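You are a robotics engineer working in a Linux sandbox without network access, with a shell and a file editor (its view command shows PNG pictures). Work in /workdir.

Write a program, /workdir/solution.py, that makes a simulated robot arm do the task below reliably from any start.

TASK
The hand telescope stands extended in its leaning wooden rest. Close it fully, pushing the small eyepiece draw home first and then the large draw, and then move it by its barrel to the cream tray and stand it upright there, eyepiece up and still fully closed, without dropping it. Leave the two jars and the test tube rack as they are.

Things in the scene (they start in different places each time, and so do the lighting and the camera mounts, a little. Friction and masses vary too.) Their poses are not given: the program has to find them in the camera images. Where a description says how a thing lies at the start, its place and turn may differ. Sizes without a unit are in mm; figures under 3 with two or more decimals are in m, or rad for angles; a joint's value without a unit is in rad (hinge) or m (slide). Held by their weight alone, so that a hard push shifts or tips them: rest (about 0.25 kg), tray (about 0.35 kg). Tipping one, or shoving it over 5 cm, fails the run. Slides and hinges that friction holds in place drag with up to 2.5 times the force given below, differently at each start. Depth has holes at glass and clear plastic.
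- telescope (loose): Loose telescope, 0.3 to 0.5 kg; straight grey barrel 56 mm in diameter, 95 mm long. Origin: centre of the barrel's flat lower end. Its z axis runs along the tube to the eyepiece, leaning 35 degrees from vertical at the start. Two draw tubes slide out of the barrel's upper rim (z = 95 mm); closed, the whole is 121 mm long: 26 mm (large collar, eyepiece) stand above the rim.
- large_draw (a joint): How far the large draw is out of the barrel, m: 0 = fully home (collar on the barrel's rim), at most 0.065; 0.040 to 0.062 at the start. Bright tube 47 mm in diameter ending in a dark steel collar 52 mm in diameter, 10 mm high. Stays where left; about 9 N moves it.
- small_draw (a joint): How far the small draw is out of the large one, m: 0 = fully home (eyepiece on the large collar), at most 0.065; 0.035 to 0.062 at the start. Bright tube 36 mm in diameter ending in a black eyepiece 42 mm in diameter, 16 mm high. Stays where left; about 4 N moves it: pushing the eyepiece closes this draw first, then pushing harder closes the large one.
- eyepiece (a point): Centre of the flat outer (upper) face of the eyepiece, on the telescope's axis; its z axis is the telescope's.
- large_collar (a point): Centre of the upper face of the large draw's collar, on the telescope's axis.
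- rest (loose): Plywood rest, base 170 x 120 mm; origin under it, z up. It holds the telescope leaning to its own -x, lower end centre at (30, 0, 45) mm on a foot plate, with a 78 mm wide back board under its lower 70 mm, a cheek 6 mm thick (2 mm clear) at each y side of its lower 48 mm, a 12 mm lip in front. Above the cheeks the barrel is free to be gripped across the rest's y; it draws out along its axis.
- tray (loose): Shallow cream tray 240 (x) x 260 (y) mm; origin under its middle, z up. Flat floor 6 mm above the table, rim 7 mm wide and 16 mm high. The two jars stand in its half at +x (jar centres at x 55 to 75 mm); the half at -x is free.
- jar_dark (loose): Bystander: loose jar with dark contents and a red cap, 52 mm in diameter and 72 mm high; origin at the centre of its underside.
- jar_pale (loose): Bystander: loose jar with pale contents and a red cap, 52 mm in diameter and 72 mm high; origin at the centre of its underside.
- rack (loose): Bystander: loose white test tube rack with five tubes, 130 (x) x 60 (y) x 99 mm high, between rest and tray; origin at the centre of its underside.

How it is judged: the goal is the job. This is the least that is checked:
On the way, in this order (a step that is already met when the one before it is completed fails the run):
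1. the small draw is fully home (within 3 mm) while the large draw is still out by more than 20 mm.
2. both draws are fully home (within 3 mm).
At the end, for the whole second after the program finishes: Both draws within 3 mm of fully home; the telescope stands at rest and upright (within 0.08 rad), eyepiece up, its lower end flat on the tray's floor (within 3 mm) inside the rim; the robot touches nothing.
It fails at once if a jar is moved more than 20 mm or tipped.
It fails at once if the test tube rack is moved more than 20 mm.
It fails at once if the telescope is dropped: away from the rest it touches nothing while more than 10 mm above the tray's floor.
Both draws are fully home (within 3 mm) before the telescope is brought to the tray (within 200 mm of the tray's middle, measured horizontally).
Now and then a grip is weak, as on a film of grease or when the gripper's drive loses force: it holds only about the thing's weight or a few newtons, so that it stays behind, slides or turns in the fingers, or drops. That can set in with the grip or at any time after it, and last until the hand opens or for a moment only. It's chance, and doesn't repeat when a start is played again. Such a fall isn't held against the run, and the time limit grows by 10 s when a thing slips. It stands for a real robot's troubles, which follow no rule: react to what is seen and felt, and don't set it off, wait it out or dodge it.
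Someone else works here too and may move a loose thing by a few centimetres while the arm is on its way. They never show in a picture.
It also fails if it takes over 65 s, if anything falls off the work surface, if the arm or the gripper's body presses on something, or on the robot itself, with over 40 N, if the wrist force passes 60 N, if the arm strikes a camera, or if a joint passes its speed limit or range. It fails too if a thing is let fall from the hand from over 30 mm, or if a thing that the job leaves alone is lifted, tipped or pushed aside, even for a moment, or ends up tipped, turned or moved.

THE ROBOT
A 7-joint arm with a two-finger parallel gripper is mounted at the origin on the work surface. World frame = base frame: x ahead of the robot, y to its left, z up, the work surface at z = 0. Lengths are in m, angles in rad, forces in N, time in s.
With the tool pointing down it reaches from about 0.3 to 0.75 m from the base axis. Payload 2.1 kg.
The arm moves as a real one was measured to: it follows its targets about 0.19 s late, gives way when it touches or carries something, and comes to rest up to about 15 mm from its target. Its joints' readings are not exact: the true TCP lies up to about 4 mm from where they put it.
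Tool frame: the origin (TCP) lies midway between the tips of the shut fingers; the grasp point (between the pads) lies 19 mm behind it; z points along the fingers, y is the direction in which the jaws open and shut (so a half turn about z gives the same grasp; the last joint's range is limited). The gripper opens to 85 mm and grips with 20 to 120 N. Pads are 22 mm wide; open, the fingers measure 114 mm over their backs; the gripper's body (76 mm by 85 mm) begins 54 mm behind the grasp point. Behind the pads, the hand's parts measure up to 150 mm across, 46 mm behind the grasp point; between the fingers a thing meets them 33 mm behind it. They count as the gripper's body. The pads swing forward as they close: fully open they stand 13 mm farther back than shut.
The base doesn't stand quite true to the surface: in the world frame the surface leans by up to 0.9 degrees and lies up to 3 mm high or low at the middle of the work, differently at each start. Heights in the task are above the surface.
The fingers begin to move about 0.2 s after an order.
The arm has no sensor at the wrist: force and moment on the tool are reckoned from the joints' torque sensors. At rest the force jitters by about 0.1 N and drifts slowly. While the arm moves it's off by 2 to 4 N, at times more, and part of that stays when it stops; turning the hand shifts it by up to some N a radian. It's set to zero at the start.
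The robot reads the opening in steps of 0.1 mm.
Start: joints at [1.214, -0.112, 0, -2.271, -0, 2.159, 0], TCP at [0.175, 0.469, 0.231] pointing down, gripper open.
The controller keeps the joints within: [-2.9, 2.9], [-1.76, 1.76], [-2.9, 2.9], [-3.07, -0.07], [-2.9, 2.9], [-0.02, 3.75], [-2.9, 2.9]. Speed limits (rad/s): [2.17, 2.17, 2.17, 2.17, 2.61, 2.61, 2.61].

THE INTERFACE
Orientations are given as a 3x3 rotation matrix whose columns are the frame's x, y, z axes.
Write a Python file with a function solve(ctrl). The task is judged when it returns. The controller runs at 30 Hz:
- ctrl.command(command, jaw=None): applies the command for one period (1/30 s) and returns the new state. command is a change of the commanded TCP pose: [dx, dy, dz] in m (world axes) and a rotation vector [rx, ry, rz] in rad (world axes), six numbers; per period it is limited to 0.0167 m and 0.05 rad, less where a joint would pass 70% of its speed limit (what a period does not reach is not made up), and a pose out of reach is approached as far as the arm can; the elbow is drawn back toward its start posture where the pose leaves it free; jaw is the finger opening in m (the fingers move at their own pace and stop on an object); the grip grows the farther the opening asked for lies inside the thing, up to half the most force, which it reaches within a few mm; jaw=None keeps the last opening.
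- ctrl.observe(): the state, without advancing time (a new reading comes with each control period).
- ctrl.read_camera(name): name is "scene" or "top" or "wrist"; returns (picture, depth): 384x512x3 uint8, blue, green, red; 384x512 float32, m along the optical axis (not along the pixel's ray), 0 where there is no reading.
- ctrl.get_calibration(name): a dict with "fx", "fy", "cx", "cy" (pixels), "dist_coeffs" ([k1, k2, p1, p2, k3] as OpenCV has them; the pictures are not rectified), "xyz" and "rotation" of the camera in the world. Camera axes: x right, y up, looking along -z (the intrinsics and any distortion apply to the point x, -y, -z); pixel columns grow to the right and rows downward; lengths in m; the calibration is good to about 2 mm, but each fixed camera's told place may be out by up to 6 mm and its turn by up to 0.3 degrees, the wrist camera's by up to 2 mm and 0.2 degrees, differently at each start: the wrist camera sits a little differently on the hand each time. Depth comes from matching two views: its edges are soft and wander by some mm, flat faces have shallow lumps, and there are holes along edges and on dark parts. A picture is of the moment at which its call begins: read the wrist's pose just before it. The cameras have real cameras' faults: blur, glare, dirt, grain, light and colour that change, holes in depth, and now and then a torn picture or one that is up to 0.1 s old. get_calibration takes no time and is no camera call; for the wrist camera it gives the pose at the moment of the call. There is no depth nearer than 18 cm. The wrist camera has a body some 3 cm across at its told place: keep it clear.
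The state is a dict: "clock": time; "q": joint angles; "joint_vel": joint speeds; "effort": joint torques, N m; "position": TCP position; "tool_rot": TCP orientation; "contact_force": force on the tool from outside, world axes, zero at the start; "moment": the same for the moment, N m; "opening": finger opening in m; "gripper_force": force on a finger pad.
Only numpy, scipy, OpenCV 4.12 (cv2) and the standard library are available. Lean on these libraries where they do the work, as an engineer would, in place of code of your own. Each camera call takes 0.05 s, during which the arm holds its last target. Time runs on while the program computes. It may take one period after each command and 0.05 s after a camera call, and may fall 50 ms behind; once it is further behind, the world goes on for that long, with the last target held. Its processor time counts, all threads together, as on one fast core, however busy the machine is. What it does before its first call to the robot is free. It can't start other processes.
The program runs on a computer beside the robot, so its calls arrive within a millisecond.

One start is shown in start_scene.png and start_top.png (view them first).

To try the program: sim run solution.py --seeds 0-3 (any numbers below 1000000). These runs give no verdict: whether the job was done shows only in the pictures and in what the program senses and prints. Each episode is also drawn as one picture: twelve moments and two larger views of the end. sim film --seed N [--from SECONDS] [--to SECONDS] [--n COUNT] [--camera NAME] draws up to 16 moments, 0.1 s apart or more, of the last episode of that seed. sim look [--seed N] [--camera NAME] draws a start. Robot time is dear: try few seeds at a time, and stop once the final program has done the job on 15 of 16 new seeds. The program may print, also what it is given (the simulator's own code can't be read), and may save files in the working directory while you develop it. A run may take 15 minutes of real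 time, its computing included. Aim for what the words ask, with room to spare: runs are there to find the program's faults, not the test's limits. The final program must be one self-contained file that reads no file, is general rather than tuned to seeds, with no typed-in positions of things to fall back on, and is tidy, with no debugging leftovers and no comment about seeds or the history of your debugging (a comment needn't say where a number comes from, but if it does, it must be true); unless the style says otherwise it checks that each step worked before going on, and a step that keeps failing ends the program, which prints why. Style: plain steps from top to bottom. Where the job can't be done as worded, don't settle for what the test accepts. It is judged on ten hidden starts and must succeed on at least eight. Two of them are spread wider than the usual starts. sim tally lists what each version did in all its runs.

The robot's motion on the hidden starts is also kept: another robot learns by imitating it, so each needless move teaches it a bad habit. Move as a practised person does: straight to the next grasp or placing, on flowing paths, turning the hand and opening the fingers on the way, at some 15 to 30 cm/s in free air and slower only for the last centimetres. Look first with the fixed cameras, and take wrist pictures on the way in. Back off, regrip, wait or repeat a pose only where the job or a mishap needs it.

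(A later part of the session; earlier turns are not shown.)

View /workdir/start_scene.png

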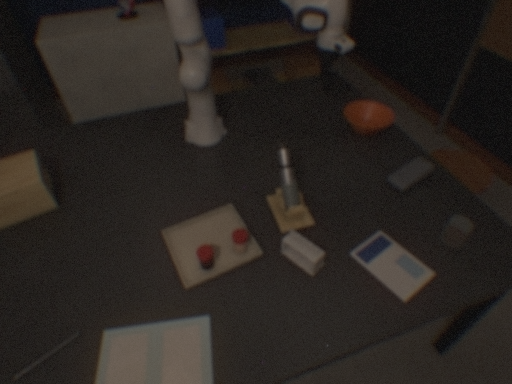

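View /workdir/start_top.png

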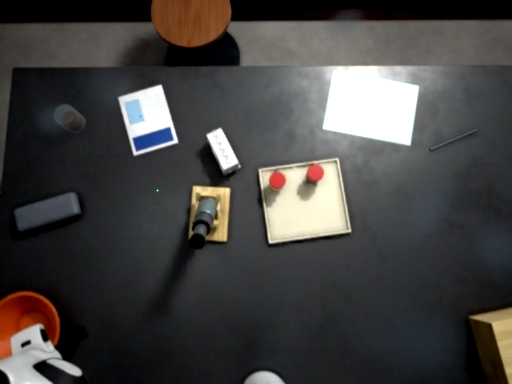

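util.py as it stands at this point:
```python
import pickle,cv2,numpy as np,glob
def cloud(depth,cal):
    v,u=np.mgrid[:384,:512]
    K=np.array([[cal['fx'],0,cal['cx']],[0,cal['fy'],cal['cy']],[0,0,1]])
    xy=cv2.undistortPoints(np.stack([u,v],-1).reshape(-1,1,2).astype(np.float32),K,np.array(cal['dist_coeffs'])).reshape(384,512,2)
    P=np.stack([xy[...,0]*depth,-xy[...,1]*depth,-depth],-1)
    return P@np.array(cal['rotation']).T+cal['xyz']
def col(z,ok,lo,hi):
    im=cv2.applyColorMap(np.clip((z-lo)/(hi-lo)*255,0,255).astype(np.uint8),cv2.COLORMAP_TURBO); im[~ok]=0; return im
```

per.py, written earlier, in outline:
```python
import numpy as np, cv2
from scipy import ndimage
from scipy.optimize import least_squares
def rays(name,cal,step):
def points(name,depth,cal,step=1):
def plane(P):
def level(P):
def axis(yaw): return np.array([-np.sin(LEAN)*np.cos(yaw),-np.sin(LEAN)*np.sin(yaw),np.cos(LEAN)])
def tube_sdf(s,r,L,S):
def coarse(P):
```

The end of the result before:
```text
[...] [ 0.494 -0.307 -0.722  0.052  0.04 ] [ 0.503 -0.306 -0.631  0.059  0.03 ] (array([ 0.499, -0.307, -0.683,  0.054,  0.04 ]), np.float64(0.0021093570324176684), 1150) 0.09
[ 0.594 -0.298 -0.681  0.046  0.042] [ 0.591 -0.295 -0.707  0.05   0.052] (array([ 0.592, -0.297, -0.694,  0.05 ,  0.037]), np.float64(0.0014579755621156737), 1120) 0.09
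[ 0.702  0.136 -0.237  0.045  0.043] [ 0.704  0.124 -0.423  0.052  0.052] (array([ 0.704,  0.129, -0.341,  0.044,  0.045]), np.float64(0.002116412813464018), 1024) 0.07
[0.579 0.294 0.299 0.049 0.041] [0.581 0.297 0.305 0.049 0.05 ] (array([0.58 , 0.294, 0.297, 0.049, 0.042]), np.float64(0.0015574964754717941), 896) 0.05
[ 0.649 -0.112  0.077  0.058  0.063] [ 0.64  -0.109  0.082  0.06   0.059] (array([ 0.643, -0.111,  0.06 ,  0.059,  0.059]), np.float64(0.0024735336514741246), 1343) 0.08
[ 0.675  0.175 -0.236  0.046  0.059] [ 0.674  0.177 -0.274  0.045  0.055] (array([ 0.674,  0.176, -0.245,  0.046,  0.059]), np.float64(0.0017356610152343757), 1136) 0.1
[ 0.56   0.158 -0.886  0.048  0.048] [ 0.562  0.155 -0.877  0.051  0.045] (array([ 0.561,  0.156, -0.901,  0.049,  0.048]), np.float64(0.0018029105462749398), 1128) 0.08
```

```bash
cd /workdir; cat > exp1.py <<'E'
import numpy as np, pickle
from scipy.spatial.transform import Rotation as Rot
exec(open('/workdir/per.py').read())
def solve(ctrl):
    log=[];frames=[]
    st=ctrl.observe(); cp=st['position'].copy(); cR=Rot.from_matrix(st['tool_rot'])
    def snap(n):
        cal=ctrl.get_calibration(n); s=ctrl.observe(); im,d=ctrl.read_camera(n); frames.append((n,cal,s,im,d)); return d,cal
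    Q=np.vstack([level(points(n,*snap(n)))[0] for n in ('top','scene')])
    p,_,_=coarse(Q); print(p, ctrl.observe()['clock'])
    a=axis(p[2]); B=np.array([p[0],p[1],.045]); y=np.array([np.sin(p[2]),-np.cos(p[2]),0]); R=Rot.from_matrix(np.c_[np.cross(y,-a),y,-a])
    def step(P,Rr,jaw=None):
        nonlocal cp,cR
        s=ctrl.command(np.r_[P-cp,(Rr*cR.inv()).as_rotvec()],jaw); cp=P.copy(); cR=Rr; log.append((s,cp,cR.as_matrix())); return s
    def move(P,Rr,T,jaw=None,hold=0):
        p0,R0=cp,cR; w=(Rr*R0.inv()).as_rotvec(); n=int(T*30)
        for i in range(1,n+1):
            u=i/n; u=u*u*(3-2*u); step(p0+(P-p0)*u,Rot.from_rotvec(w*u)*R0,jaw)
        for i in range(int(hold*30)): step(P,Rr)
    top=.121+p[3]+p[4]
    move(B+a*(top+.12),R,3.,None,1); snap('wrist')
    move(B+a*(top+.07),R,.7,0,1); snap('wrist')
    move(B+a*(top+.03),R,.7,0,1); snap('wrist');snap('scene');snap('top')
    off=np.zeros(3)
    for i in range(40):
        s=step(B+a*(top+.03)+off,R); off+=0.08*(B+a*(top+.03)-s['position'])
    f0=s['contact_force']
    for i in range(200):
        s=step(cp-a*.04/30,R)
        if i%30==29: snap('wrist')
        if (s['contact_force']-f0)@a>30: break
    for i in range(15): step(cp,R)
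    snap('wrist');snap('scene');snap('top')
    move(cp+a*.03,R,.7,None,.5)
    move(cp,R,.2,.085,1);snap('wrist')
    pickle.dump((p,log,frames),open('/workdir/data/e1_%d.pkl'%round(p[0]*1000),'wb'))
E
sim run exp1.py --seeds 0-1; ls pics data
```

```text
seed 0: ran (19.1 s)
  peaks (forces smoothed over 0.04 s; joint_speed as a share of its limit): {'wrist_N': 34.0, 'joint_speed': 0.36}
  printed:
    [ 0.66403911  0.17425956 -0.82448333  0.05253317  0.05055983] 0.1
seed 1: ran (18.65 s)
  peaks (forces smoothed over 0.04 s; joint_speed as a share of its limit): {'wrist_N': 34.62, 'joint_speed': 0.58}
  printed:
    [ 0.5427383  -0.29219938  0.69585171  0.0507401   0.06062883] 0.1
seed 0 drawn, picture: /workdir/pics/film_14_0.png
seed 1 drawn, picture: /workdir/pics/film_14_1.png
2 run
data:
e1_543.pkl
e1_664.pkl
p00.pkl
p01.pkl
p02.pkl
p03.pkl
p04.pkl
p05.pkl
p06.pkl
p07.pkl
p08.pkl
p09.pkl
p10.pkl
p11.pkl

pics:
film_14_0.png
film_14_1.png
```

View /workdir/pics/film_14_0.png

```bash
cd /workdir; cat > t2.py <<'E'
from util import *; from per import *
from scipy.spatial.transform import Rotation as Rot
np.set_printoptions(precision=1,suppress=True,linewidth=200)
rows=[]
for f in ['data/e1_664.pkl','data/e1_543.pkl']:
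    p,log,fr=pickle.load(open(f,'rb'))
    Rf=log[-1][2]
    for s,cp,cR in log[::6]:
        print('%.2f'%s['clock'],'pos',(s['position']-[p[0],p[1],.045])@Rf*1000,'err',(s['position']-cp)@Rf*1000,'rot',np.degrees(Rot.from_matrix(cR.T@s['tool_rot']).as_rotvec()),'F',s['contact_force']@Rf,'%.1f'%(s['opening']*1000))
    print(s['q'])
    w=[x for x in fr if x[0]=='wrist']; w=[w[i] for i in (0,1,2,4,-2,-1)]
    rows.append(np.hstack([x[3][:300,100:450] for x in w])); rows.append(np.hstack([col(x[4],x[4]>0,.15,.55)[:300,100:450] for x in w]))
cv2.imwrite('w.png',np.vstack(rows))
E
python3 t2.py
```

View /workdir/w.png

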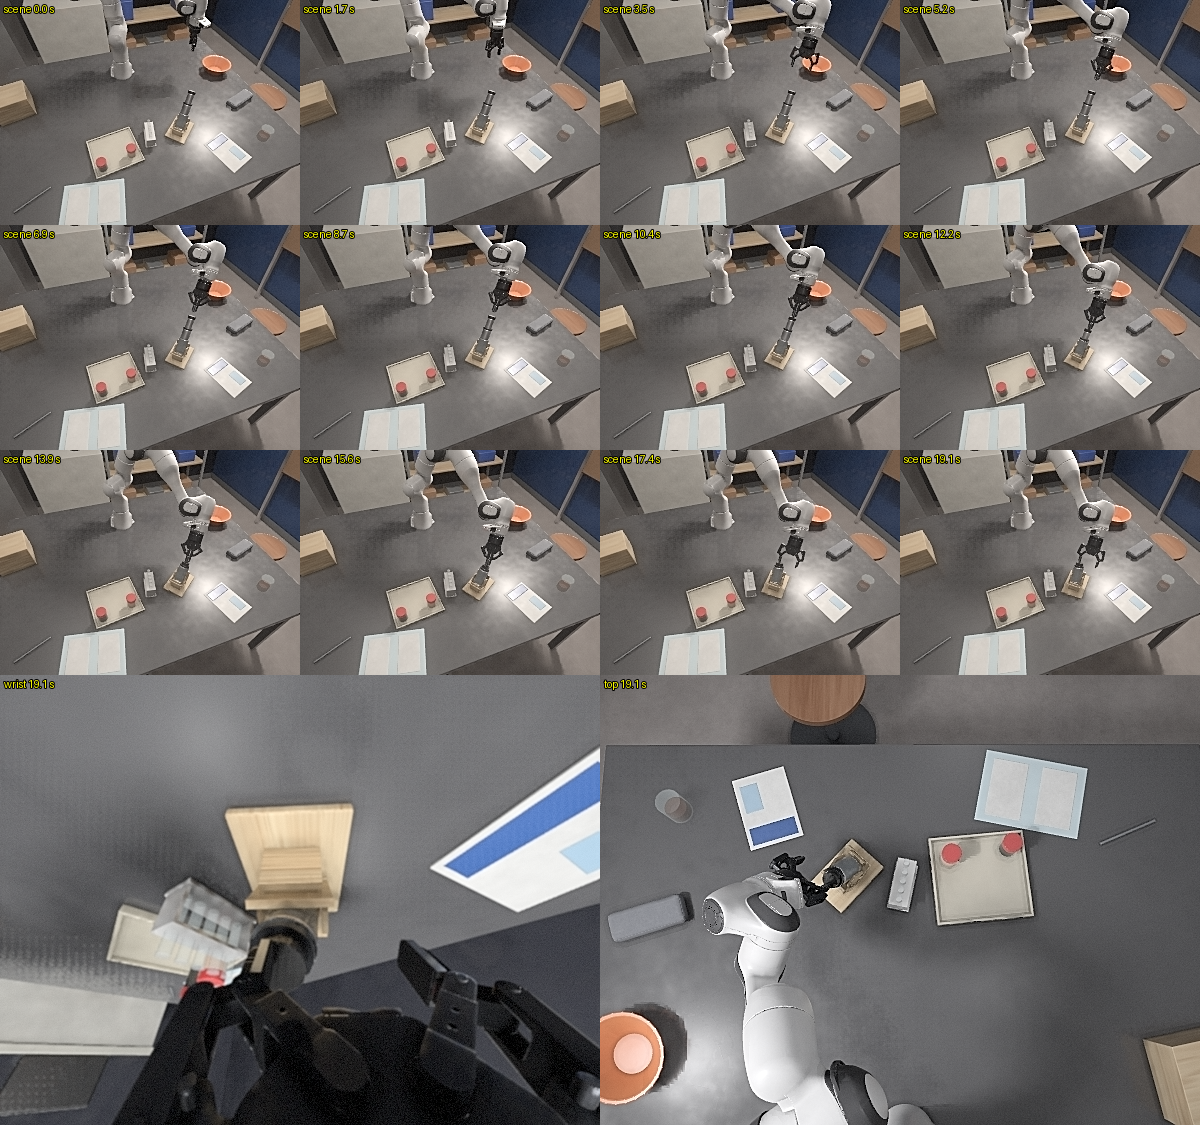

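```text
0.13 pos [-343.1  160.1 -465.4] err [-0.1  0.1 -0. ] rot [ 0. -0. -0.] F [ 0.2  0.2 -0.1] 85.4
0.33 pos [-343.1  160.1 -465.4] err [-5.9  2.7 -2. ] rot [ 0.6 -0.4 -1.9] F [-0.1  0.5 -0. ] 85.4
0.53 pos [-340.2  158.3 -463.4] err [-16.5   7.3  -4.9] rot [ 1.9 -1.3 -4.5] F [-1.6  0.5  0.4] 85.4
0.73 pos [-328.   151.  -456.5] err [-24.3   9.2  -5. ] rot [ 2.4 -2.3 -6.7] F [-2.3 -1.9  1.7] 85.4
0.93 pos [-307.2  139.4 -449.4] err [-28.8   9.5  -6.8] rot [ 2.7 -2.8 -8.4] F [-0.4 -0.2  1.8] 85.4
1.13 pos [-280.6  127.3 -440.4] err [-31.6  11.1  -8.2] rot [ 2.8 -3.1 -9.8] F [-0.3 -1.7  1.9] 85.4
1.33 pos [-250.3  114.6 -429.1] err [-33.4  13.4  -8.4] rot [  2.9  -3.2 -10.8] F [ 2.3 -0.8  0.9] 85.4
1.53 pos [-218.1  102.5 -415.1] err [-35.1  17.1  -6.3] rot [  3.   -3.2 -11.4] F [3.2 0.5 1.2] 85.4
1.73 pos [-183.9   87.7 -404.2] err [-35.2  18.3  -7.5] rot [  3.7  -2.6 -11.5] F [ 5.6 -1.8  4. ] 85.4
1.93 pos [-149.    73.5 -393.8] err [-33.7  19.7  -8.9] rot [  4.2  -2.4 -11.3] F [ 7.6 -0.9  2.6] 85.4
2.13 pos [-116.6   59.3 -382.6] err [-32.7  20.1  -8.8] rot [  4.   -2.5 -10.8] F [7.3 0.1 4.4] 85.4
2.33 pos [ -87.    45.  -371.8] err [-31.2  19.   -8. ] rot [ 3.6 -2.5 -9.9] F [9.4 1.8 4.8] 85.4
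2.53 pos [ -59.7   31.9 -361.7] err [-27.6  16.9  -6.2] rot [ 3.  -2.4 -8.6] F [11.   4.3  2.2] 85.4
2.73 pos [ -36.9   20.5 -353.1] err [-22.7  13.9  -4. ] rot [ 2.4 -2.2 -6.8] F [11.2  5.2  4.9] 85.4
2.93 pos [ -19.9   11.3 -346.6] err [-16.9   9.8  -1.4] rot [ 1.6 -1.8 -4.7] F [12.2  3.1  3.8] 85.4
3.13 pos [ -10.     4.9 -342.5] err [-10.    4.9   1.6] rot [ 0.8 -1.4 -2.2] F [12.7  5.8  5.5] 85.4
3.33 pos [  -7.4    1.9 -341.2] err [-7.4  1.9  2.9] rot [ 0.4 -1.2 -1. ] F [12.5  6.3  3.1] 85.4
3.53 pos [  -7.     1.5 -341.3] err [-7.   1.5  2.8] rot [ 0.4 -1.2 -0.9] F [11.7  6.9  2.3] 85.4
3.73 pos [  -6.6    1.5 -341.2] err [-6.6  1.5  2.9] rot [ 0.4 -1.2 -0.8] F [11.3  6.9  3.3] 85.4
3.93 pos [  -6.1    1.6 -340.9] err [-6.1  1.6  3.2] rot [ 0.4 -1.2 -0.8] F [11.3  7.3  3. ] 85.4
4.18 pos [  -5.6    1.7 -340.6] err [-5.6  1.7  3.2] rot [ 0.3 -1.2 -0.7] F [11.   6.6  2.7] 85.4
4.38 pos [  -5.1    1.9 -339.7] err [-5.1  1.9 -8.6] rot [ 0.3 -1.1 -0.7] F [10.7  7.3  3.2] 82.0
4.58 pos [  -3.3    3.4 -330.5] err [ -3.3   3.4 -20.2] rot [-0.6 -0.9 -0.5] F [12.8  6.1  2.1] 54.1
4.78 pos [  -3.4    3.1 -311.1] err [ -3.4   3.1 -15.7] rot [-1.  -0.7 -0.6] F [12.1  6.8  3.2] 22.9
4.98 pos [  -4.2    3.3 -295.2] err [-4.2  3.3 -1.1] rot [-1.3 -0.6 -0.6] F [11.6  6.7  4.2] 0.0
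5.18 pos [  -4.3    3.2 -293.2] err [-4.3  3.2  0.9] rot [-1.3 -0.6 -0.6] F [12.4  7.   2.9] 0.0
5.38 pos [  -4.4    3.  -293.3] err [-4.4  3.   0.8] rot [-1.3 -0.6 -0.6] F [12.7  6.6  2.7] 0.0
5.58 pos [  -4.4    3.  -293.2] err [-4.4  3.   0.9] rot [-1.3 -0.6 -0.6] F [12.7  6.9  3. ] 0.0
5.78 pos [  -4.4    3.  -293.3] err [-4.4  3.   0.8] rot [-1.3 -0.6 -0.6] F [12.7  7.   3. ] 0.0
6.03 pos [  -4.4    3.  -293.3] err [-4.4  3.  -3. ] rot [-1.3 -0.6 -0.6] F [12.6  6.8  3. ] 0.0
6.23 pos [  -3.9    2.7 -290.8] err [ -3.9   2.7 -15.2] rot [-1.1 -0.6 -0.6] F [13.2  6.7  3.5] 0.0
6.43 pos [  -3.6    3.1 -277.5] err [ -3.6   3.1 -17.7] rot [-1.1 -0.6 -0.6] F [13.   5.8  2.2] 0.0
6.63 pos [  -3.6    3.5 -260.5] err [-3.6  3.5 -6.4] rot [-1.2 -0.6 -0.6] F [12.   5.7  2.3] 0.0
6.83 pos [  -3.9    3.6 -253.7] err [-3.9  3.6  0.4] rot [-1.3 -0.6 -0.6] F [10.3  6.   2.7] 0.0
7.03 pos [  -4.     3.3 -253.8] err [-4.   3.3  0.3] rot [-1.3 -0.6 -0.6] F [10.6  6.1  2.5] 0.0
7.23 pos [  -4.     3.2 -253.8] err [-4.   3.2  0.3] rot [-1.3 -0.6 -0.6] F [10.5  5.7  2.1] 0.0
7.43 pos [  -4.1    3.2 -253.8] err [-4.1  3.2  0.3] rot [-1.3 -0.6 -0.6] F [10.8  5.9  2.3] 0.0
7.78 pos [  -4.1    3.2 -253.8] err [-4.1  3.2  0.3] rot [-1.3 -0.6 -0.6] F [10.5  5.3  2.8] 0.0
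7.98 pos [  -4.     3.2 -253.9] err [-6.   4.7  0.4] rot [-1.3 -0.6 -0.6] F [10.7  5.3  2.7] 0.0
8.18 pos [  -3.5    3.1 -253.6] err [-7.4  6.2  0.8] rot [-1.2 -0.6 -0.5] F [11.   5.2  2.6] 0.0
8.38 pos [  -2.4    3.1 -253.1] err [-7.8  7.7  1.6] rot [-1.2 -0.6 -0.4] F [11.3  6.4  1.7] 0.0
8.58 pos [  -1.     2.3 -253.7] err [-7.2  8.2  1.4] rot [-1.1 -0.6 -0.3] F [11.3  5.9  2.7] 0.0
8.78 pos [   0.1    1.2 -254.8] err [-6.3  7.9  0.3] rot [-1.  -0.5 -0.1] F [11.8  6.   3.3] 0.0
8.98 pos [   0.6    0.8 -255.1] err [-5.7  8.  -0.5] rot [-1.  -0.5 -0.1] F [11.8  6.7  3. ] 0.0
9.18 pos [   0.7    0.7 -254.8] err [-5.5  8.1 -4.4] rot [-1.  -0.5 -0.1] F [11.9  6.9  2.6] 0.0
9.38 pos [   0.7    0.2 -251.4] err [-5.4  7.6 -9. ] rot [-1.  -0.5 -0.1] F [12.   5.1  3.1] 0.0
9.58 pos [   0.7   -1.  -243.5] err [-5.4  6.4 -9.1] rot [-1.1 -0.6 -0. ] F [12.5  7.2  2.3] 0.0
9.78 pos [   1.2   -2.2 -235.2] err [-4.9  5.2 -8.8] rot [-1.1 -0.6  0. ] F [13.7  8.   3.6] 0.0
9.98 pos [   1.7   -4.1 -232.5] err [ -4.4   3.3 -14.1] rot [-0.9 -0.5 -0. ] F [14.9  8.7 -2.4] -0.0
10.23 pos [   3.6   -6.4 -230.7] err [ -2.5   0.9 -20.3] rot [-0.4 -0.4  0. ] F [14.7  7.1 -4.4] -0.0
10.43 pos [   5.8   -8.2 -228.1] err [ -0.3  -0.8 -25.7] rot [-0.1 -0.3  0.1] F [14.4  6.6 -5.8] -0.0
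10.63 pos [   6.8   -8.9 -221.5] err [  0.7  -1.5 -27.1] rot [-0.  -0.2  0. ] F [15.2  6.2 -6.7] -0.0
10.83 pos [   6.9   -8.8 -212.9] err [  0.8  -1.4 -26.5] rot [-0.1 -0.2 -0. ] F [14.9  6.5 -8.2] -0.0
11.03 pos [   6.8   -8.6 -204.7] err [  0.7  -1.3 -26.3] rot [-0.1 -0.2 -0.1] F [13.4  6.2 -5.5] -0.0
11.28 pos [   6.9   -8.4 -194.8] err [  0.8  -1.  -24.5] rot [-0.2 -0.2 -0.2] F [12.4  8.5 -5.2] -0.0
11.48 pos [   6.8   -8.3 -188.4] err [  0.7  -0.9 -26. ] rot [-0.2 -0.2 -0.3] F [12.5  7.6 -5.3] -0.0
11.68 pos [   6.8   -8.1 -180.7] err [  0.6  -0.7 -26.4] rot [-0.3 -0.2 -0.4] F [14.2  6.5 -6.7] -0.0
11.88 pos [   6.8   -7.9 -172.5] err [  0.7  -0.5 -26.1] rot [-0.3 -0.2 -0.4] F [14.8  6.1 -5.2] -0.0
12.08 pos [   7.6   -8.3 -164.8] err [  1.5  -0.9 -26.4] rot [-0.3 -0.2 -0.3] F [14.7  6.4 -6.3] -0.0
12.33 pos [   8.1   -8.5 -155.4] err [  2.   -1.1 -25. ] rot [-0.3 -0.1 -0.3] F [13.4  6.3 -8.4] -0.0
12.53 pos [   8.1   -8.3 -148.9] err [  1.9  -0.9 -26.5] rot [-0.3 -0.1 -0.3] F [14.1  5.6 -6.9] -0.0
12.73 pos [   8.1   -8.  -141.1] err [  2.   -0.6 -26.7] rot [-0.4 -0.1 -0.3] F [14.   6.6 -7.2] 0.0
12.93 pos [   8.    -7.7 -132.8] err [  1.9  -0.3 -26.4] rot [-0.4 -0.1 -0.3] F [15.4  7.4 -6.8] 0.0
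13.13 pos [   8.    -7.3 -124.6] err [  1.9   0.  -26.3] rot [-0.4 -0.1 -0.3] F [15.3  7.  -7.3] 0.0
13.38 pos [   9.7   -8.1 -118.4] err [  3.6  -0.7 -28. ] rot [-0.2 -0.  -0.3] F [14.9  9.  -9.2] -0.0
13.58 pos [  11.7   -9.1 -116.8] err [  5.6  -1.7 -34.4] rot [ 0.1  0.1 -0.3] F [ 15.7   8.7 -13.1] -0.0
13.78 pos [  14.4  -10.3 -114.6] err [  8.3  -2.9 -40.2] rot [ 0.5  0.2 -0.2] F [ 17.3   7.1 -15. ] -0.0
13.98 pos [  17.7  -12.  -112.1] err [ 11.6  -4.6 -45.8] rot [ 0.8  0.4 -0.1] F [ 17.4   8.4 -20.5] -0.0
14.18 pos [  21.1  -14.  -109.5] err [ 15.   -6.6 -51.1] rot [ 1.1  0.6 -0. ] F [ 19.7   8.4 -22.5] -0.0
14.43 pos [  25.6  -16.5 -106.2] err [ 19.5  -9.1 -55.8] rot [1.4 0.9 0.1] F [ 21.5   9.5 -23.7] -0.0
14.63 pos [  28.5  -18.2 -103.9] err [ 22.4 -10.8 -61.5] rot [1.6 1.1 0.2] F [ 22.   10.1 -26.1] -0.0
14.83 pos [  32.1  -20.3 -101.2] err [ 25.9 -12.9 -61.5] rot [1.9 1.4 0.4] F [ 23.3   9.4 -28.7] -0.0
15.03 pos [  33.8  -21.4 -100. ] err [ 27.7 -14.  -60.3] rot [2.  1.5 0.5] F [ 23.2   9.2 -28.8] -0.0
15.38 pos [ 34.1 -21.6 -99.8] err [ 28.  -14.2 -59.9] rot [2.  1.5 0.5] F [ 23.1  10.1 -28.9] -0.0
15.58 pos [ 34.2 -21.6 -99.8] err [ 28.1 -14.2 -52.3] rot [2.  1.5 0.5] F [ 22.9  10.  -28.3] -0.0
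15.78 pos [  34.1  -21.8 -100. ] err [ 27.9 -14.4 -40. ] rot [2.  1.5 0.5] F [ 23.5   9.7 -24.6] -0.0
15.98 pos [  33.8  -22.  -100.3] err [ 27.7 -14.6 -31.4] rot [2.1 1.5 0.5] F [ 22.9   8.2 -16.8] -0.0
16.18 pos [  33.8  -22.1 -100.4] err [ 27.6 -14.7 -30.7] rot [2.1 1.5 0.4] F [ 23.    8.5 -16.8] -0.0
16.38 pos [  33.8  -22.1 -100.4] err [ 27.6 -14.7 -30.6] rot [2.1 1.5 0.5] F [ 22.7   8.4 -16.6] -0.0
16.58 pos [  33.8  -22.  -100.4] err [ 27.6 -14.7 -30.6] rot [2.1 1.5 0.4] F [ 22.6   8.2 -16.1] -0.0
16.78 pos [  33.8  -22.3 -100.6] err [ 27.7 -14.9 -30.9] rot [2.1 1.5 0.4] F [ 21.6   3.5 -14.7] 3.5
16.98 pos [  27.7  -25.2 -102. ] err [ 21.6 -17.8 -32.2] rot [ 2.4  1.5 -0.1] F [23.5  1.1 -9.4] 33.3
17.18 pos [ 26.2 -23.4 -97.4] err [ 20.1 -16.  -27.7] rot [ 2.   1.6 -0.3] F [19.1  1.7 -6.4] 62.9
17.38 pos [ 20.9 -19.4 -88.9] err [ 14.8 -12.  -19.2] rot [ 1.2  1.6 -0.8] F [23.3  3.6 -9.3] 84.9
17.58 pos [ 21.4 -19.5 -89. ] err [ 15.3 -12.1 -19.3] rot [ 1.2  1.6 -0.8] F [18.8  5.1 -6. ] 85.0
[ 0.7  0.5 -0.3 -1.9 -0.7  2.4  1.8]
0.13 pos [ 273.4 -819.5  -33.7] err [ 0.1 -0.3  0.1] rot [ 0. -0. -0.] F [-0. -0.  0.] 85.4
0.33 pos [ 273.  -819.2  -33.6] err [  4.3 -13.8   5.7] rot [ 0.2 -0.6 -0.5] F [ 1.1 -0.6 -0.1] 85.4
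0.53 pos [ 267.5 -808.8  -34.1] err [  9.6 -35.7  17.7] rot [ 0.6 -2.4 -0.8] F [ 0.9 -2.3 -0.1] 85.4
0.73 pos [ 259.5 -777.4  -43.7] err [ 17.6 -52.1  26.7] rot [ 0.9 -3.7 -0.8] F [-0.9 -3.8  1.1] 85.4
0.93 pos [ 247.4 -726.2  -62.9] err [ 25.6 -61.3  30.9] rot [ 1.  -4.7 -1.1] F [-0.3 -3.4  1.2] 85.4
1.13 pos [ 232.3 -662.4  -86.2] err [ 33.9 -67.6  34.9] rot [ 1.1 -4.7 -1.3] F [ 2.1 -1.7  0.5] 85.4
1.33 pos [ 209.4 -586.8 -114.8] err [ 36.6 -68.9  36.3] rot [ 1.3 -5.1 -1.5] F [ 0.2  0.3 -0.8] 85.4
1.53 pos [ 181.3 -504.8 -148.9] err [ 35.5 -67.7  33.6] rot [ 1.6 -5.3 -1.5] F [ 1.2 -2.5  1.3] 85.4
1.73 pos [ 150.5 -423.9 -182.6] err [ 31.9 -68.6  31.6] rot [ 1.4 -4.2 -1.6] F [-0.4 -2.2 -0.4] 85.4
1.93 pos [ 120.6 -349.7 -213. ] err [ 28.8 -74.3  32.3] rot [ 0.7 -2.6 -1.9] F [-1.4 -0.5  1.9] 85.4
2.13 pos [  94.  -280.5 -246.8] err [ 27.1 -80.1  27.7] rot [ 0.8 -1.1 -2.1] F [-3.8 -3.2  0.1] 85.4
2.33 pos [  63.3 -207.7 -276.6] err [ 18.9 -74.5  23.9] rot [ 0.5 -1.2 -2. ] F [-3.5 -0.6  0.6] 85.4
2.53 pos [  37.8 -142.4 -300.3] err [ 12.2 -65.7  22.3] rot [ 0.8 -1.  -1.5] F [-5.3 -2.1  0.5] 85.4
2.73 pos [  20.4  -83.6 -318.5] err [  9.2 -49.8  20.7] rot [ 0.5 -0.7 -1. ] F [-6.  -3.1  0.9] 85.4
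2.93 pos [   8.   -35.8 -332.4] err [  5.6 -28.5  17.2] rot [-0.4 -0.4 -0.4] F [-5.2 -2.4 -0.7] 85.4
3.13 pos [   0.5   -8.4 -342.3] err [ 0.5 -8.4 10. ] rot [-0.7 -0.1  0.1] F [-4.1 -2.2  0.6] 85.4
3.33 pos [  -0.7    0.2 -346.6] err [-0.7  0.2  5.8] rot [-0.7  0.2  0.3] F [-5.2 -2.6  0.2] 85.4
3.53 pos [  -0.     0.4 -347.2] err [-0.   0.4  5.2] rot [-0.7  0.2  0.3] F [-4.3 -2.9  1. ] 85.4
3.73 pos [   0.1    0.  -346.9] err [0.1 0.  5.4] rot [-0.6  0.   0.3] F [-4.7 -2.7  1.6] 85.4
3.93 pos [   0.1   -0.1 -346.9] err [ 0.1 -0.1  5.5] rot [-0.5 -0.   0.3] F [-4.5 -3.3  1.6] 85.4
4.18 pos [  -0.    -0.3 -346.8] err [-0.  -0.3  5.2] rot [-0.4 -0.   0.3] F [-4.7 -3.3  1.9] 85.4
4.38 pos [  -0.3   -0.4 -346.6] err [-0.3 -0.4 -7.2] rot [-0.3 -0.1  0.3] F [-5.3 -4.2  2.1] 82.0
4.58 pos [  -1.4   -2.7 -339. ] err [ -1.4  -2.7 -20.4] rot [ 0.3 -0.2  0.3] F [-5. -2. -1.] 54.1
4.78 pos [  -0.8   -3.4 -318.5] err [ -0.8  -3.4 -14.9] rot [ 0.7 -0.3  0.3] F [-4.2 -1.8 -0.3] 22.9
4.98 pos [  -0.    -4.4 -302.6] err [-0.  -4.4 -0.2] rot [ 1.  -0.2  0.2] F [-6.   0.2 -0.9] 0.0
5.18 pos [  -0.    -4.4 -300.8] err [-0.  -4.4  1.5] rot [ 0.9 -0.2  0.2] F [-4.  -1.2 -1.6] 0.0
5.38 pos [   0.2   -4.3 -300.9] err [ 0.2 -4.3  1.4] rot [ 0.9 -0.2  0.2] F [-3.6 -1.4 -1.5] 0.0
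5.58 pos [   0.1   -4.3 -301. ] err [ 0.1 -4.3  1.3] rot [ 0.9 -0.2  0.2] F [-3.8 -1.5 -1.8] 0.0
5.78 pos [   0.1   -4.3 -301.1] err [ 0.1 -4.3  1.3] rot [ 0.9 -0.2  0.2] F [-4.  -1.3 -1.7] 0.0
6.03 pos [   0.    -4.2 -301.1] err [ 0.  -4.2 -2.6] rot [ 0.9 -0.2  0.2] F [-4.2 -1.5 -2.1] 0.0
6.23 pos [  -0.6   -3.8 -298.5] err [ -0.6  -3.8 -14.7] rot [ 0.7 -0.2  0.3] F [-4.7 -2.9 -2.1] 0.0
6.43 pos [  -0.9   -3.7 -284.3] err [ -0.9  -3.7 -16.2] rot [ 0.7 -0.2  0.3] F [-4.6 -2.8 -0. ] 0.0
6.63 pos [   0.    -4.3 -267.5] err [ 0.  -4.3 -5.1] rot [ 0.9 -0.1  0.2] F [-3.  -0.6  0.6] 0.0
6.83 pos [   0.2   -4.7 -261.4] err [ 0.2 -4.7  1. ] rot [ 1.  -0.1  0.2] F [-3.8 -1.6 -0.3] 0.0
7.03 pos [  -0.    -4.4 -261.5] err [-0.  -4.4  0.8] rot [ 0.9 -0.2  0.2] F [-3.1 -1.   0.1] 0.0
7.23 pos [  -0.    -4.4 -261.6] err [-0.  -4.4  0.7] rot [ 0.9 -0.2  0.2] F [-3.4 -0.9 -0.2] 0.0
7.43 pos [  -0.1   -4.4 -261.8] err [-0.1 -4.4  0.6] rot [ 0.9 -0.2  0.2] F [-3.4 -1.1 -0.5] 0.0
7.78 pos [  -0.1   -4.4 -261.9] err [-0.1 -4.4  0.5] rot [ 0.9 -0.2  0.2] F [-3.5 -1.  -0.6] 0.0
7.98 pos [  -0.3   -4.3 -261.9] err [-0.4 -6.4  0.7] rot [ 0.9 -0.2  0.3] F [-3.  -0.4 -1. ] 0.0
8.18 pos [  -1.2   -4.  -261.4] err [-1.7 -8.1  1.4] rot [ 0.9 -0.2  0.3] F [-2.3 -0.7 -1.2] 0.0
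8.38 pos [  -1.3   -3.3 -260.2] err [-2.4 -9.3  3.4] rot [ 0.9 -0.3  0.3] F [-3.2 -1.4 -1.6] 0.0
8.58 pos [  -0.6   -1.3 -260.5] err [-2.1 -8.4  4.1] rot [ 0.8 -0.3  0.2] F [-4.4 -2.1 -1.1] 0.0
8.78 pos [   0.     0.7 -261.6] err [-1.7 -6.6  3.7] rot [ 0.6 -0.3  0.2] F [-4.2 -3.1 -0.2] 0.0
8.98 pos [   0.1    1.3 -262.2] err [-1.5 -5.5  3.4] rot [ 0.5 -0.3  0.2] F [-4.6 -3.3 -0.8] 0.0
9.18 pos [   0.2    1.3 -262.2] err [-1.5 -5.2 -0.6] rot [ 0.5 -0.3  0.2] F [-4.5 -2.8 -0.8] 0.0
9.38 pos [   0.1    1.1 -260.4] err [-1.5 -5.4 -6.8] rot [ 0.7 -0.3  0.2] F [-5.1 -3.1 -1.1] 0.0
9.58 pos [   0.7    2.1 -254.2] err [-0.9 -4.4 -8.6] rot [ 0.8 -0.3  0.1] F [-3.9 -2.7 -1.2] 0.0
9.78 pos [   1.3    2.1 -245.9] err [-0.3 -4.4 -8.3] rot [ 0.8 -0.3  0.1] F [-5.3 -2.4 -2.5] 0.0
9.98 pos [   1.4    2.  -238. ] err [-0.3 -4.6 -8.4] rot [ 0.9 -0.3  0.1] F [-6.7 -3.1 -6.4] -0.0
10.23 pos [   0.9    4.7 -237.7] err [ -0.7  -1.8 -16.1] rot [ 0.3 -0.2  0.2] F [-4.5 -1.9 -7.7] -0.0
10.43 pos [   1.6    6.8 -235. ] err [ -0.1   0.3 -21.4] rot [ 0.  -0.2  0.1] F [-3.  -2.3 -9.6] -0.0
10.63 pos [   2.3    7.5 -227.3] err [  0.6   1.  -21.8] rot [ 0.  -0.2  0.1] F [-3.4 -2.1 -8.1] -0.0
10.83 pos [   2.4    7.5 -219.2] err [  0.7   1.  -21.6] rot [ 0.  -0.2  0.1] F [-2.3 -1.4 -8.4] -0.0
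11.03 pos [   2.4    7.3 -211.5] err [  0.8   0.8 -21.9] rot [ 0.  -0.3  0. ] F [-2.3 -2.3 -7.6] -0.0
11.28 pos [   2.4    7.  -202. ] err [  0.8   0.5 -20.4] rot [ 0.1 -0.3  0. ] F [-5.3 -0.7 -9.1] -0.0
11.48 pos [   2.4    6.9 -195.8] err [  0.8   0.4 -22.3] rot [ 0.1 -0.4  0. ] F [-3.2 -0.6 -9.5] -0.0
11.68 pos [   2.4    6.8 -188.4] err [  0.8   0.3 -22.8] rot [ 0.  -0.4 -0. ] F [-5.  -1.3 -8.9] -0.0
11.88 pos [   2.4    6.7 -180.4] err [  0.8   0.2 -22.8] rot [ 0.1 -0.5 -0.2] F [-4.4 -1.2 -8.7] -0.0
12.08 pos [   2.6    6.9 -173.1] err [  1.    0.4 -23.6] rot [ 0.1 -0.5 -0.3] F [ -3.1  -1.6 -12.6] -0.0
12.33 pos [   3.6    8.  -166.4] err [  2.    1.5 -24.8] rot [-0.1 -0.4 -0.4] F [ -2.4  -2.1 -13.3] 0.0
12.53 pos [   3.7    8.1 -160. ] err [  2.1   1.6 -26.4] rot [-0.1 -0.5 -0.4] F [ -1.3  -3.9 -14.1] 0.0
12.73 pos [   3.8    8.  -152. ] err [  2.1   1.4 -26.4] rot [-0.  -0.5 -0.4] F [ -1.4  -4.6 -14.1] 0.0
12.93 pos [   3.8    7.9 -143.7] err [  2.1   1.4 -26.2] rot [-0.  -0.5 -0.4] F [ -1.8  -3.7 -11.4] 0.0
13.13 pos [   3.8    7.7 -135.6] err [  2.2   1.2 -26. ] rot [ 0.  -0.5 -0.4] F [ -2.4  -2.6 -13.1] -0.0
13.38 pos [   3.9    7.4 -125.7] err [  2.2   0.9 -24.1] rot [ 0.1 -0.5 -0.4] F [ -1.5  -2.7 -12.6] -0.0
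13.58 pos [   5.7    8.9 -122.2] err [  4.1   2.4 -28.6] rot [-0.2 -0.4 -0.4] F [ -0.1  -4.2 -17. ] 0.0
13.78 pos [   8.7   11.2 -119.8] err [  7.1   4.7 -34.3] rot [-0.7 -0.3 -0.5] F [  0.5  -5.2 -19.2] 0.0
13.98 pos [  12.    13.8 -117.3] err [ 10.4   7.3 -39.7] rot [-1.2 -0.2 -0.5] F [  2.3  -6.7 -24.2] 0.0
14.18 pos [  15.3   16.9 -114.9] err [ 13.7  10.4 -45.3] rot [-1.6 -0.1 -0.5] F [  4.8  -6.3 -28.8] 0.0
14.38 pos [  18.6   20.3 -112.5] err [ 17.   13.8 -45.5] rot [-2.   0.1 -0.4] F [  3.5  -7.9 -32.3] 0.0
14.58 pos [  20.1   21.6 -111.4] err [ 18.4  15.1 -44.5] rot [-2.2  0.1 -0.5] F [  4.   -8.4 -31.7] 0.0
14.93 pos [  20.1   21.9 -111.4] err [ 18.5  15.4 -44.3] rot [-2.2  0.2 -0.4] F [  4.9  -9.2 -32.3] 0.0
15.13 pos [  20.1   22.  -111.5] err [ 18.4  15.5 -36.8] rot [-2.2  0.2 -0.4] F [  4.7  -8.8 -31.2] 0.0
15.33 pos [  20.1   22.1 -111.6] err [ 18.4  15.6 -24.4] rot [-2.2  0.2 -0.4] F [  4.1  -8.3 -26.1] 0.0
15.53 pos [  20.1   22.2 -111.9] err [ 18.5  15.7 -15.7] rot [-2.2  0.2 -0.4] F [  3.1  -5.7 -16. ] 0.0
15.73 pos [  20.1   22.1 -112. ] err [ 18.5  15.6 -15. ] rot [-2.2  0.4 -0.3] F [  2.5  -4.3 -13. ] -0.0
15.93 pos [  20.1   22.1 -111.9] err [ 18.5  15.6 -15. ] rot [-2.2  0.5 -0.3] F [  1.9  -4.8 -13.2] -0.0
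16.13 pos [  20.1   22.1 -111.9] err [ 18.4  15.5 -15. ] rot [-2.2  0.5 -0.2] F [  1.7  -4.8 -13.4] -0.0
16.33 pos [  20.    22.3 -112.1] err [ 18.3  15.7 -15.2] rot [-2.2  0.5 -0.2] F [ -0.5  -0.7 -15.5] 3.6
16.53 pos [  14.1   23.2 -113.2] err [ 12.5  16.7 -16.3] rot [-2.4  0.4 -0. ] F [-0.9  0.7 -7.6] 33.3
16.73 pos [   8.1   17.  -106.7] err [ 6.4 10.5 -9.8] rot [-1.6  0.2  0.1] F [-4.3 -0.2 -3.3] 62.9
16.93 pos [  3.6   7.1 -98. ] err [ 2.   0.6 -1.1] rot [-0.5  0.   0.2] F [-5.  -1.8  0.2] 84.9
17.13 pos [  3.6   6.  -97.1] err [ 1.9 -0.5 -0.2] rot [-0.3  0.   0.2] F [-5.4 -1.3 -1.4] 84.9
[ 1.2 -0.8 -1.9 -2.1 -0.2  2.5 -1.4]
```

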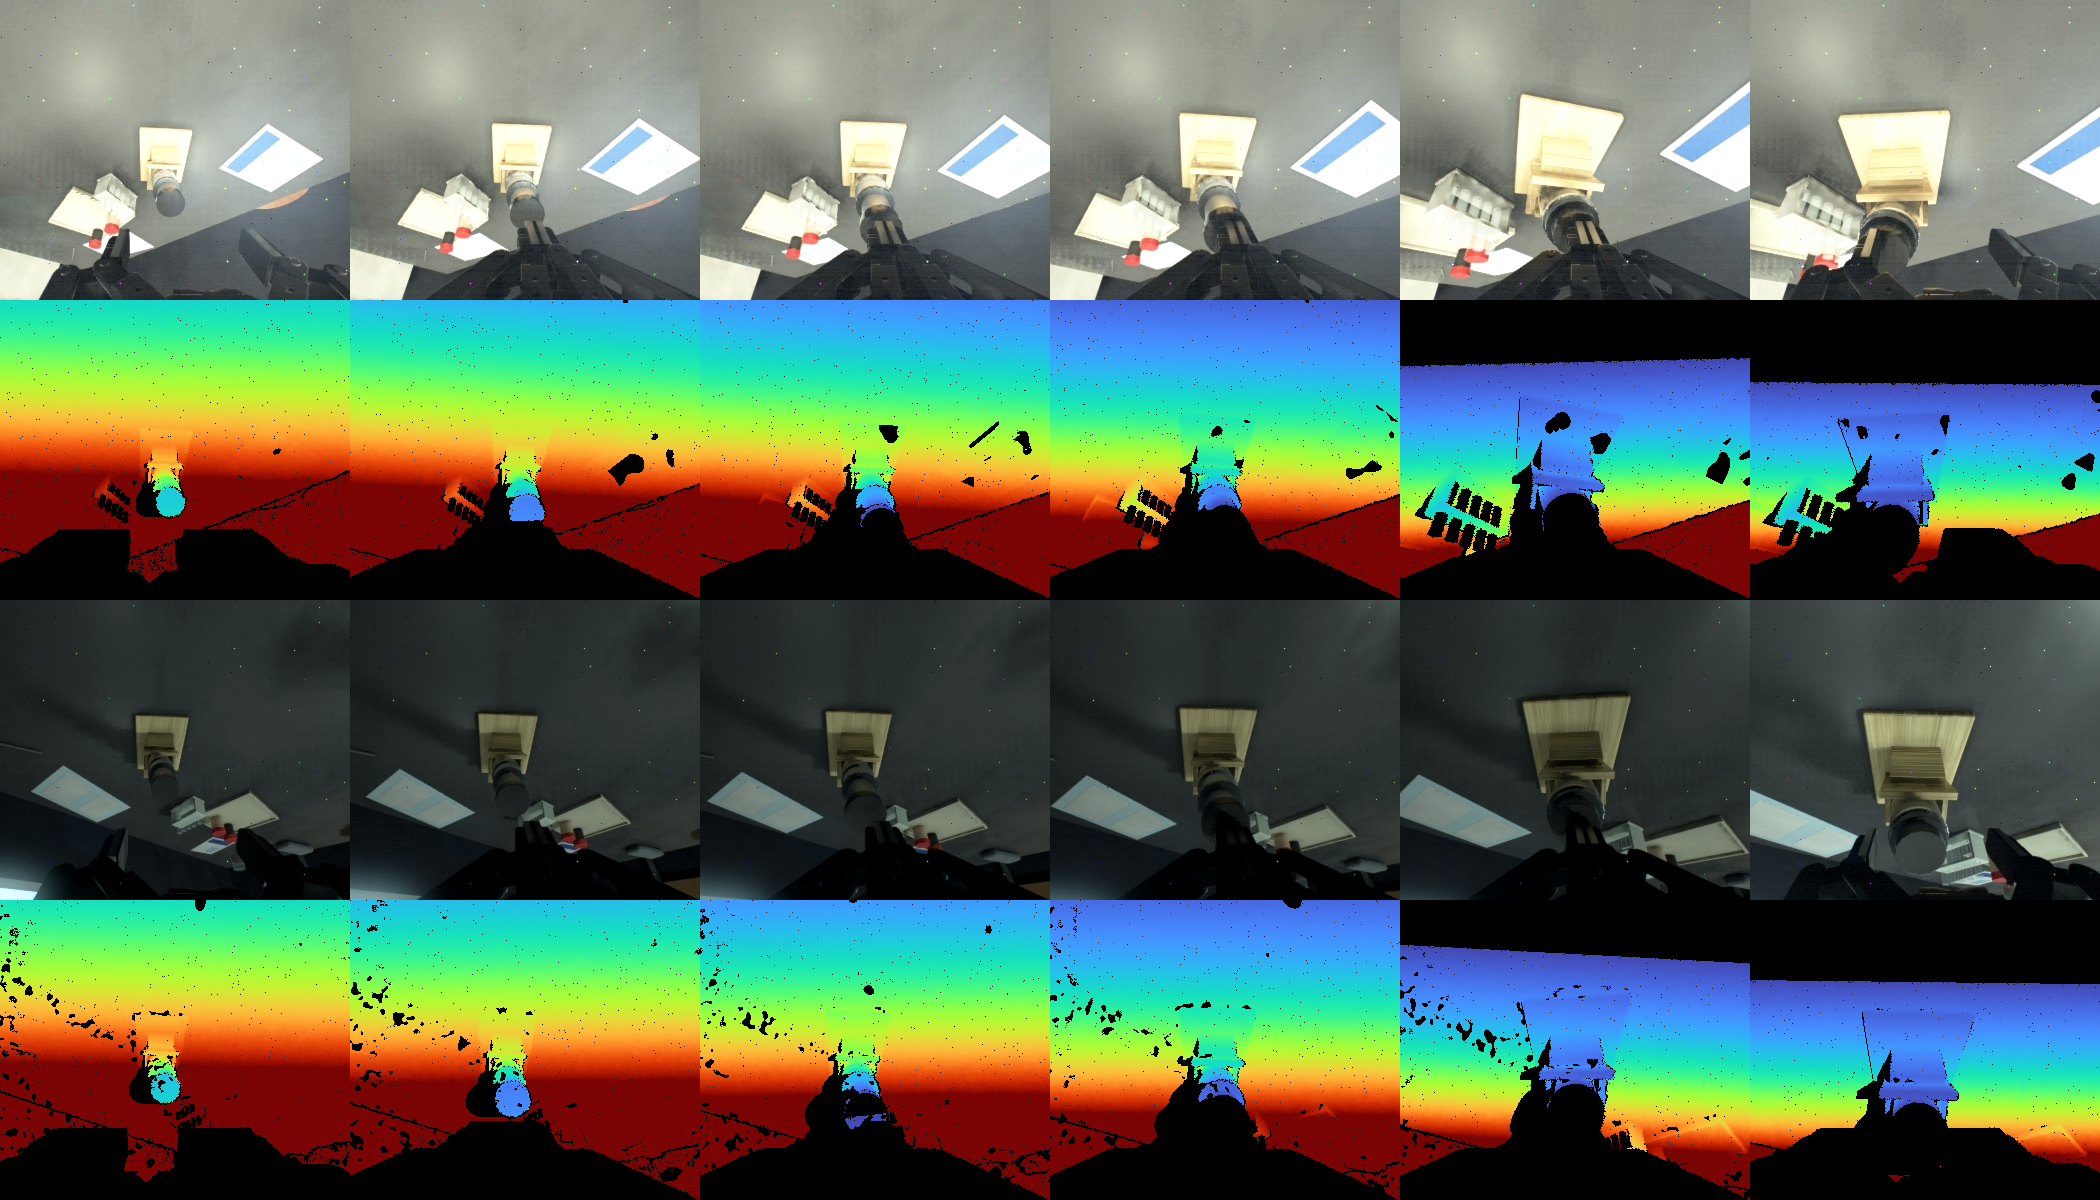

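```bash
cd /workdir; sim film --seed 0 --from 13 --to 19 --n 12 --camera wrist;  sim film --seed 1 --from 13 --to 18 --n 12 --camera scene; cat > t3.py <<'E'
from util import *; from per import *
np.set_printoptions(precision=4,suppress=True,linewidth=200)
rows=[]
for f in ['data/e1_664.pkl','data/e1_543.pkl']:
    p,log,fr=pickle.load(open(f,'rb')); r1=[];r2=[]
    c,s=np.cos(p[2]),np.sin(p[2]); Rz=np.array([[c,-s,0],[s,c,0],[0,0,1]])
    w=[x for x in fr if x[0]=='wrist']
    for x in w: print(x[2]['clock'],level(points('wrist',x[4],x[1]))[1])
    for i in (0,1,4,-3,-2,-1):
        x=w[i]; Q,pl=level(points('wrist',x[4],x[1])); Q=(Q-[p[0],p[1],0])@Rz; Q=Q[(abs(Q[:,1])<.075)]
        t=x[2]['position'].copy(); t[2]-=t[:2]@pl[:2]+pl[2]; t=(t-[p[0],p[1],0])@Rz
        im=np.zeros((300,340,3),np.uint8); im2=np.zeros((260,340,3),np.uint8)
        C=col(Q[:,2:3],np.ones((len(Q),1),bool),-.005,.12)[:,0]
        for q,cc in zip(Q,C):
            cv2.circle(im2,(int(q[0]*1500+240),int(130-q[1]*1500)),1,cc.tolist(),-1) if q[2]>.003 else 0
            cv2.circle(im,(int(q[0]*1500+240),int(290-q[2]*1500)),0,(255,255,255),-1)
        cv2.drawMarker(im,(int(t[0]*1500+240),int(290-t[2]*1500)),(0,0,255)); cv2.drawMarker(im2,(int(t[0]*1500+240),int(130-t[1]*1500)),(255,0,255))
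        cv2.drawMarker(im,(240,int(290-67)),(0,255,0));cv2.drawMarker(im2,(240,130),(0,255,0))
        r1.append(im);r2.append(im2)
    rows+=[np.hstack(r1),np.hstack(r2)]
cv2.imwrite('w.png',np.vstack(rows))
E
python3 t3.py; ls pics
```

View /workdir/w.png

```text
picture: /workdir/pics/part_0_0.png
picture: /workdir/pics/part_1_1.png
4.1 [ 0.0188  0.0083 -0.0043]
5.85 [ 0.0184  0.0075 -0.0044]
7.6 [ 0.0184  0.0075 -0.0047]
10.0833 [ 0.018   0.0069 -0.0048]
11.1333 [ 0.0176  0.0071 -0.005 ]
12.1833 [ 0.0179  0.0071 -0.0065]
13.2333 [ 0.0177  0.0078 -0.0058]
14.2833 [ 0.0169  0.0079 -0.006 ]
15.2 [ 0.017   0.0079 -0.0064]
17.75 [ 0.0161  0.0095 -0.0057]
4.1 [-0.0226 -0.0049  0.008 ]
5.85 [-0.0222 -0.0051  0.0081]
7.6 [-0.0216 -0.0055  0.0082]
10.0833 [-0.0209 -0.0056  0.0082]
11.1333 [-0.0203 -0.0057  0.0083]
12.1833 [-0.0194 -0.0054  0.0084]
13.2333 [-0.0181 -0.006   0.0081]
14.75 [-0.0179 -0.0051  0.0085]
17.3 [-0.0168 -0.006   0.008 ]
film_14_0.png
film_14_1.png
part_0_0.png
part_1_1.png
```

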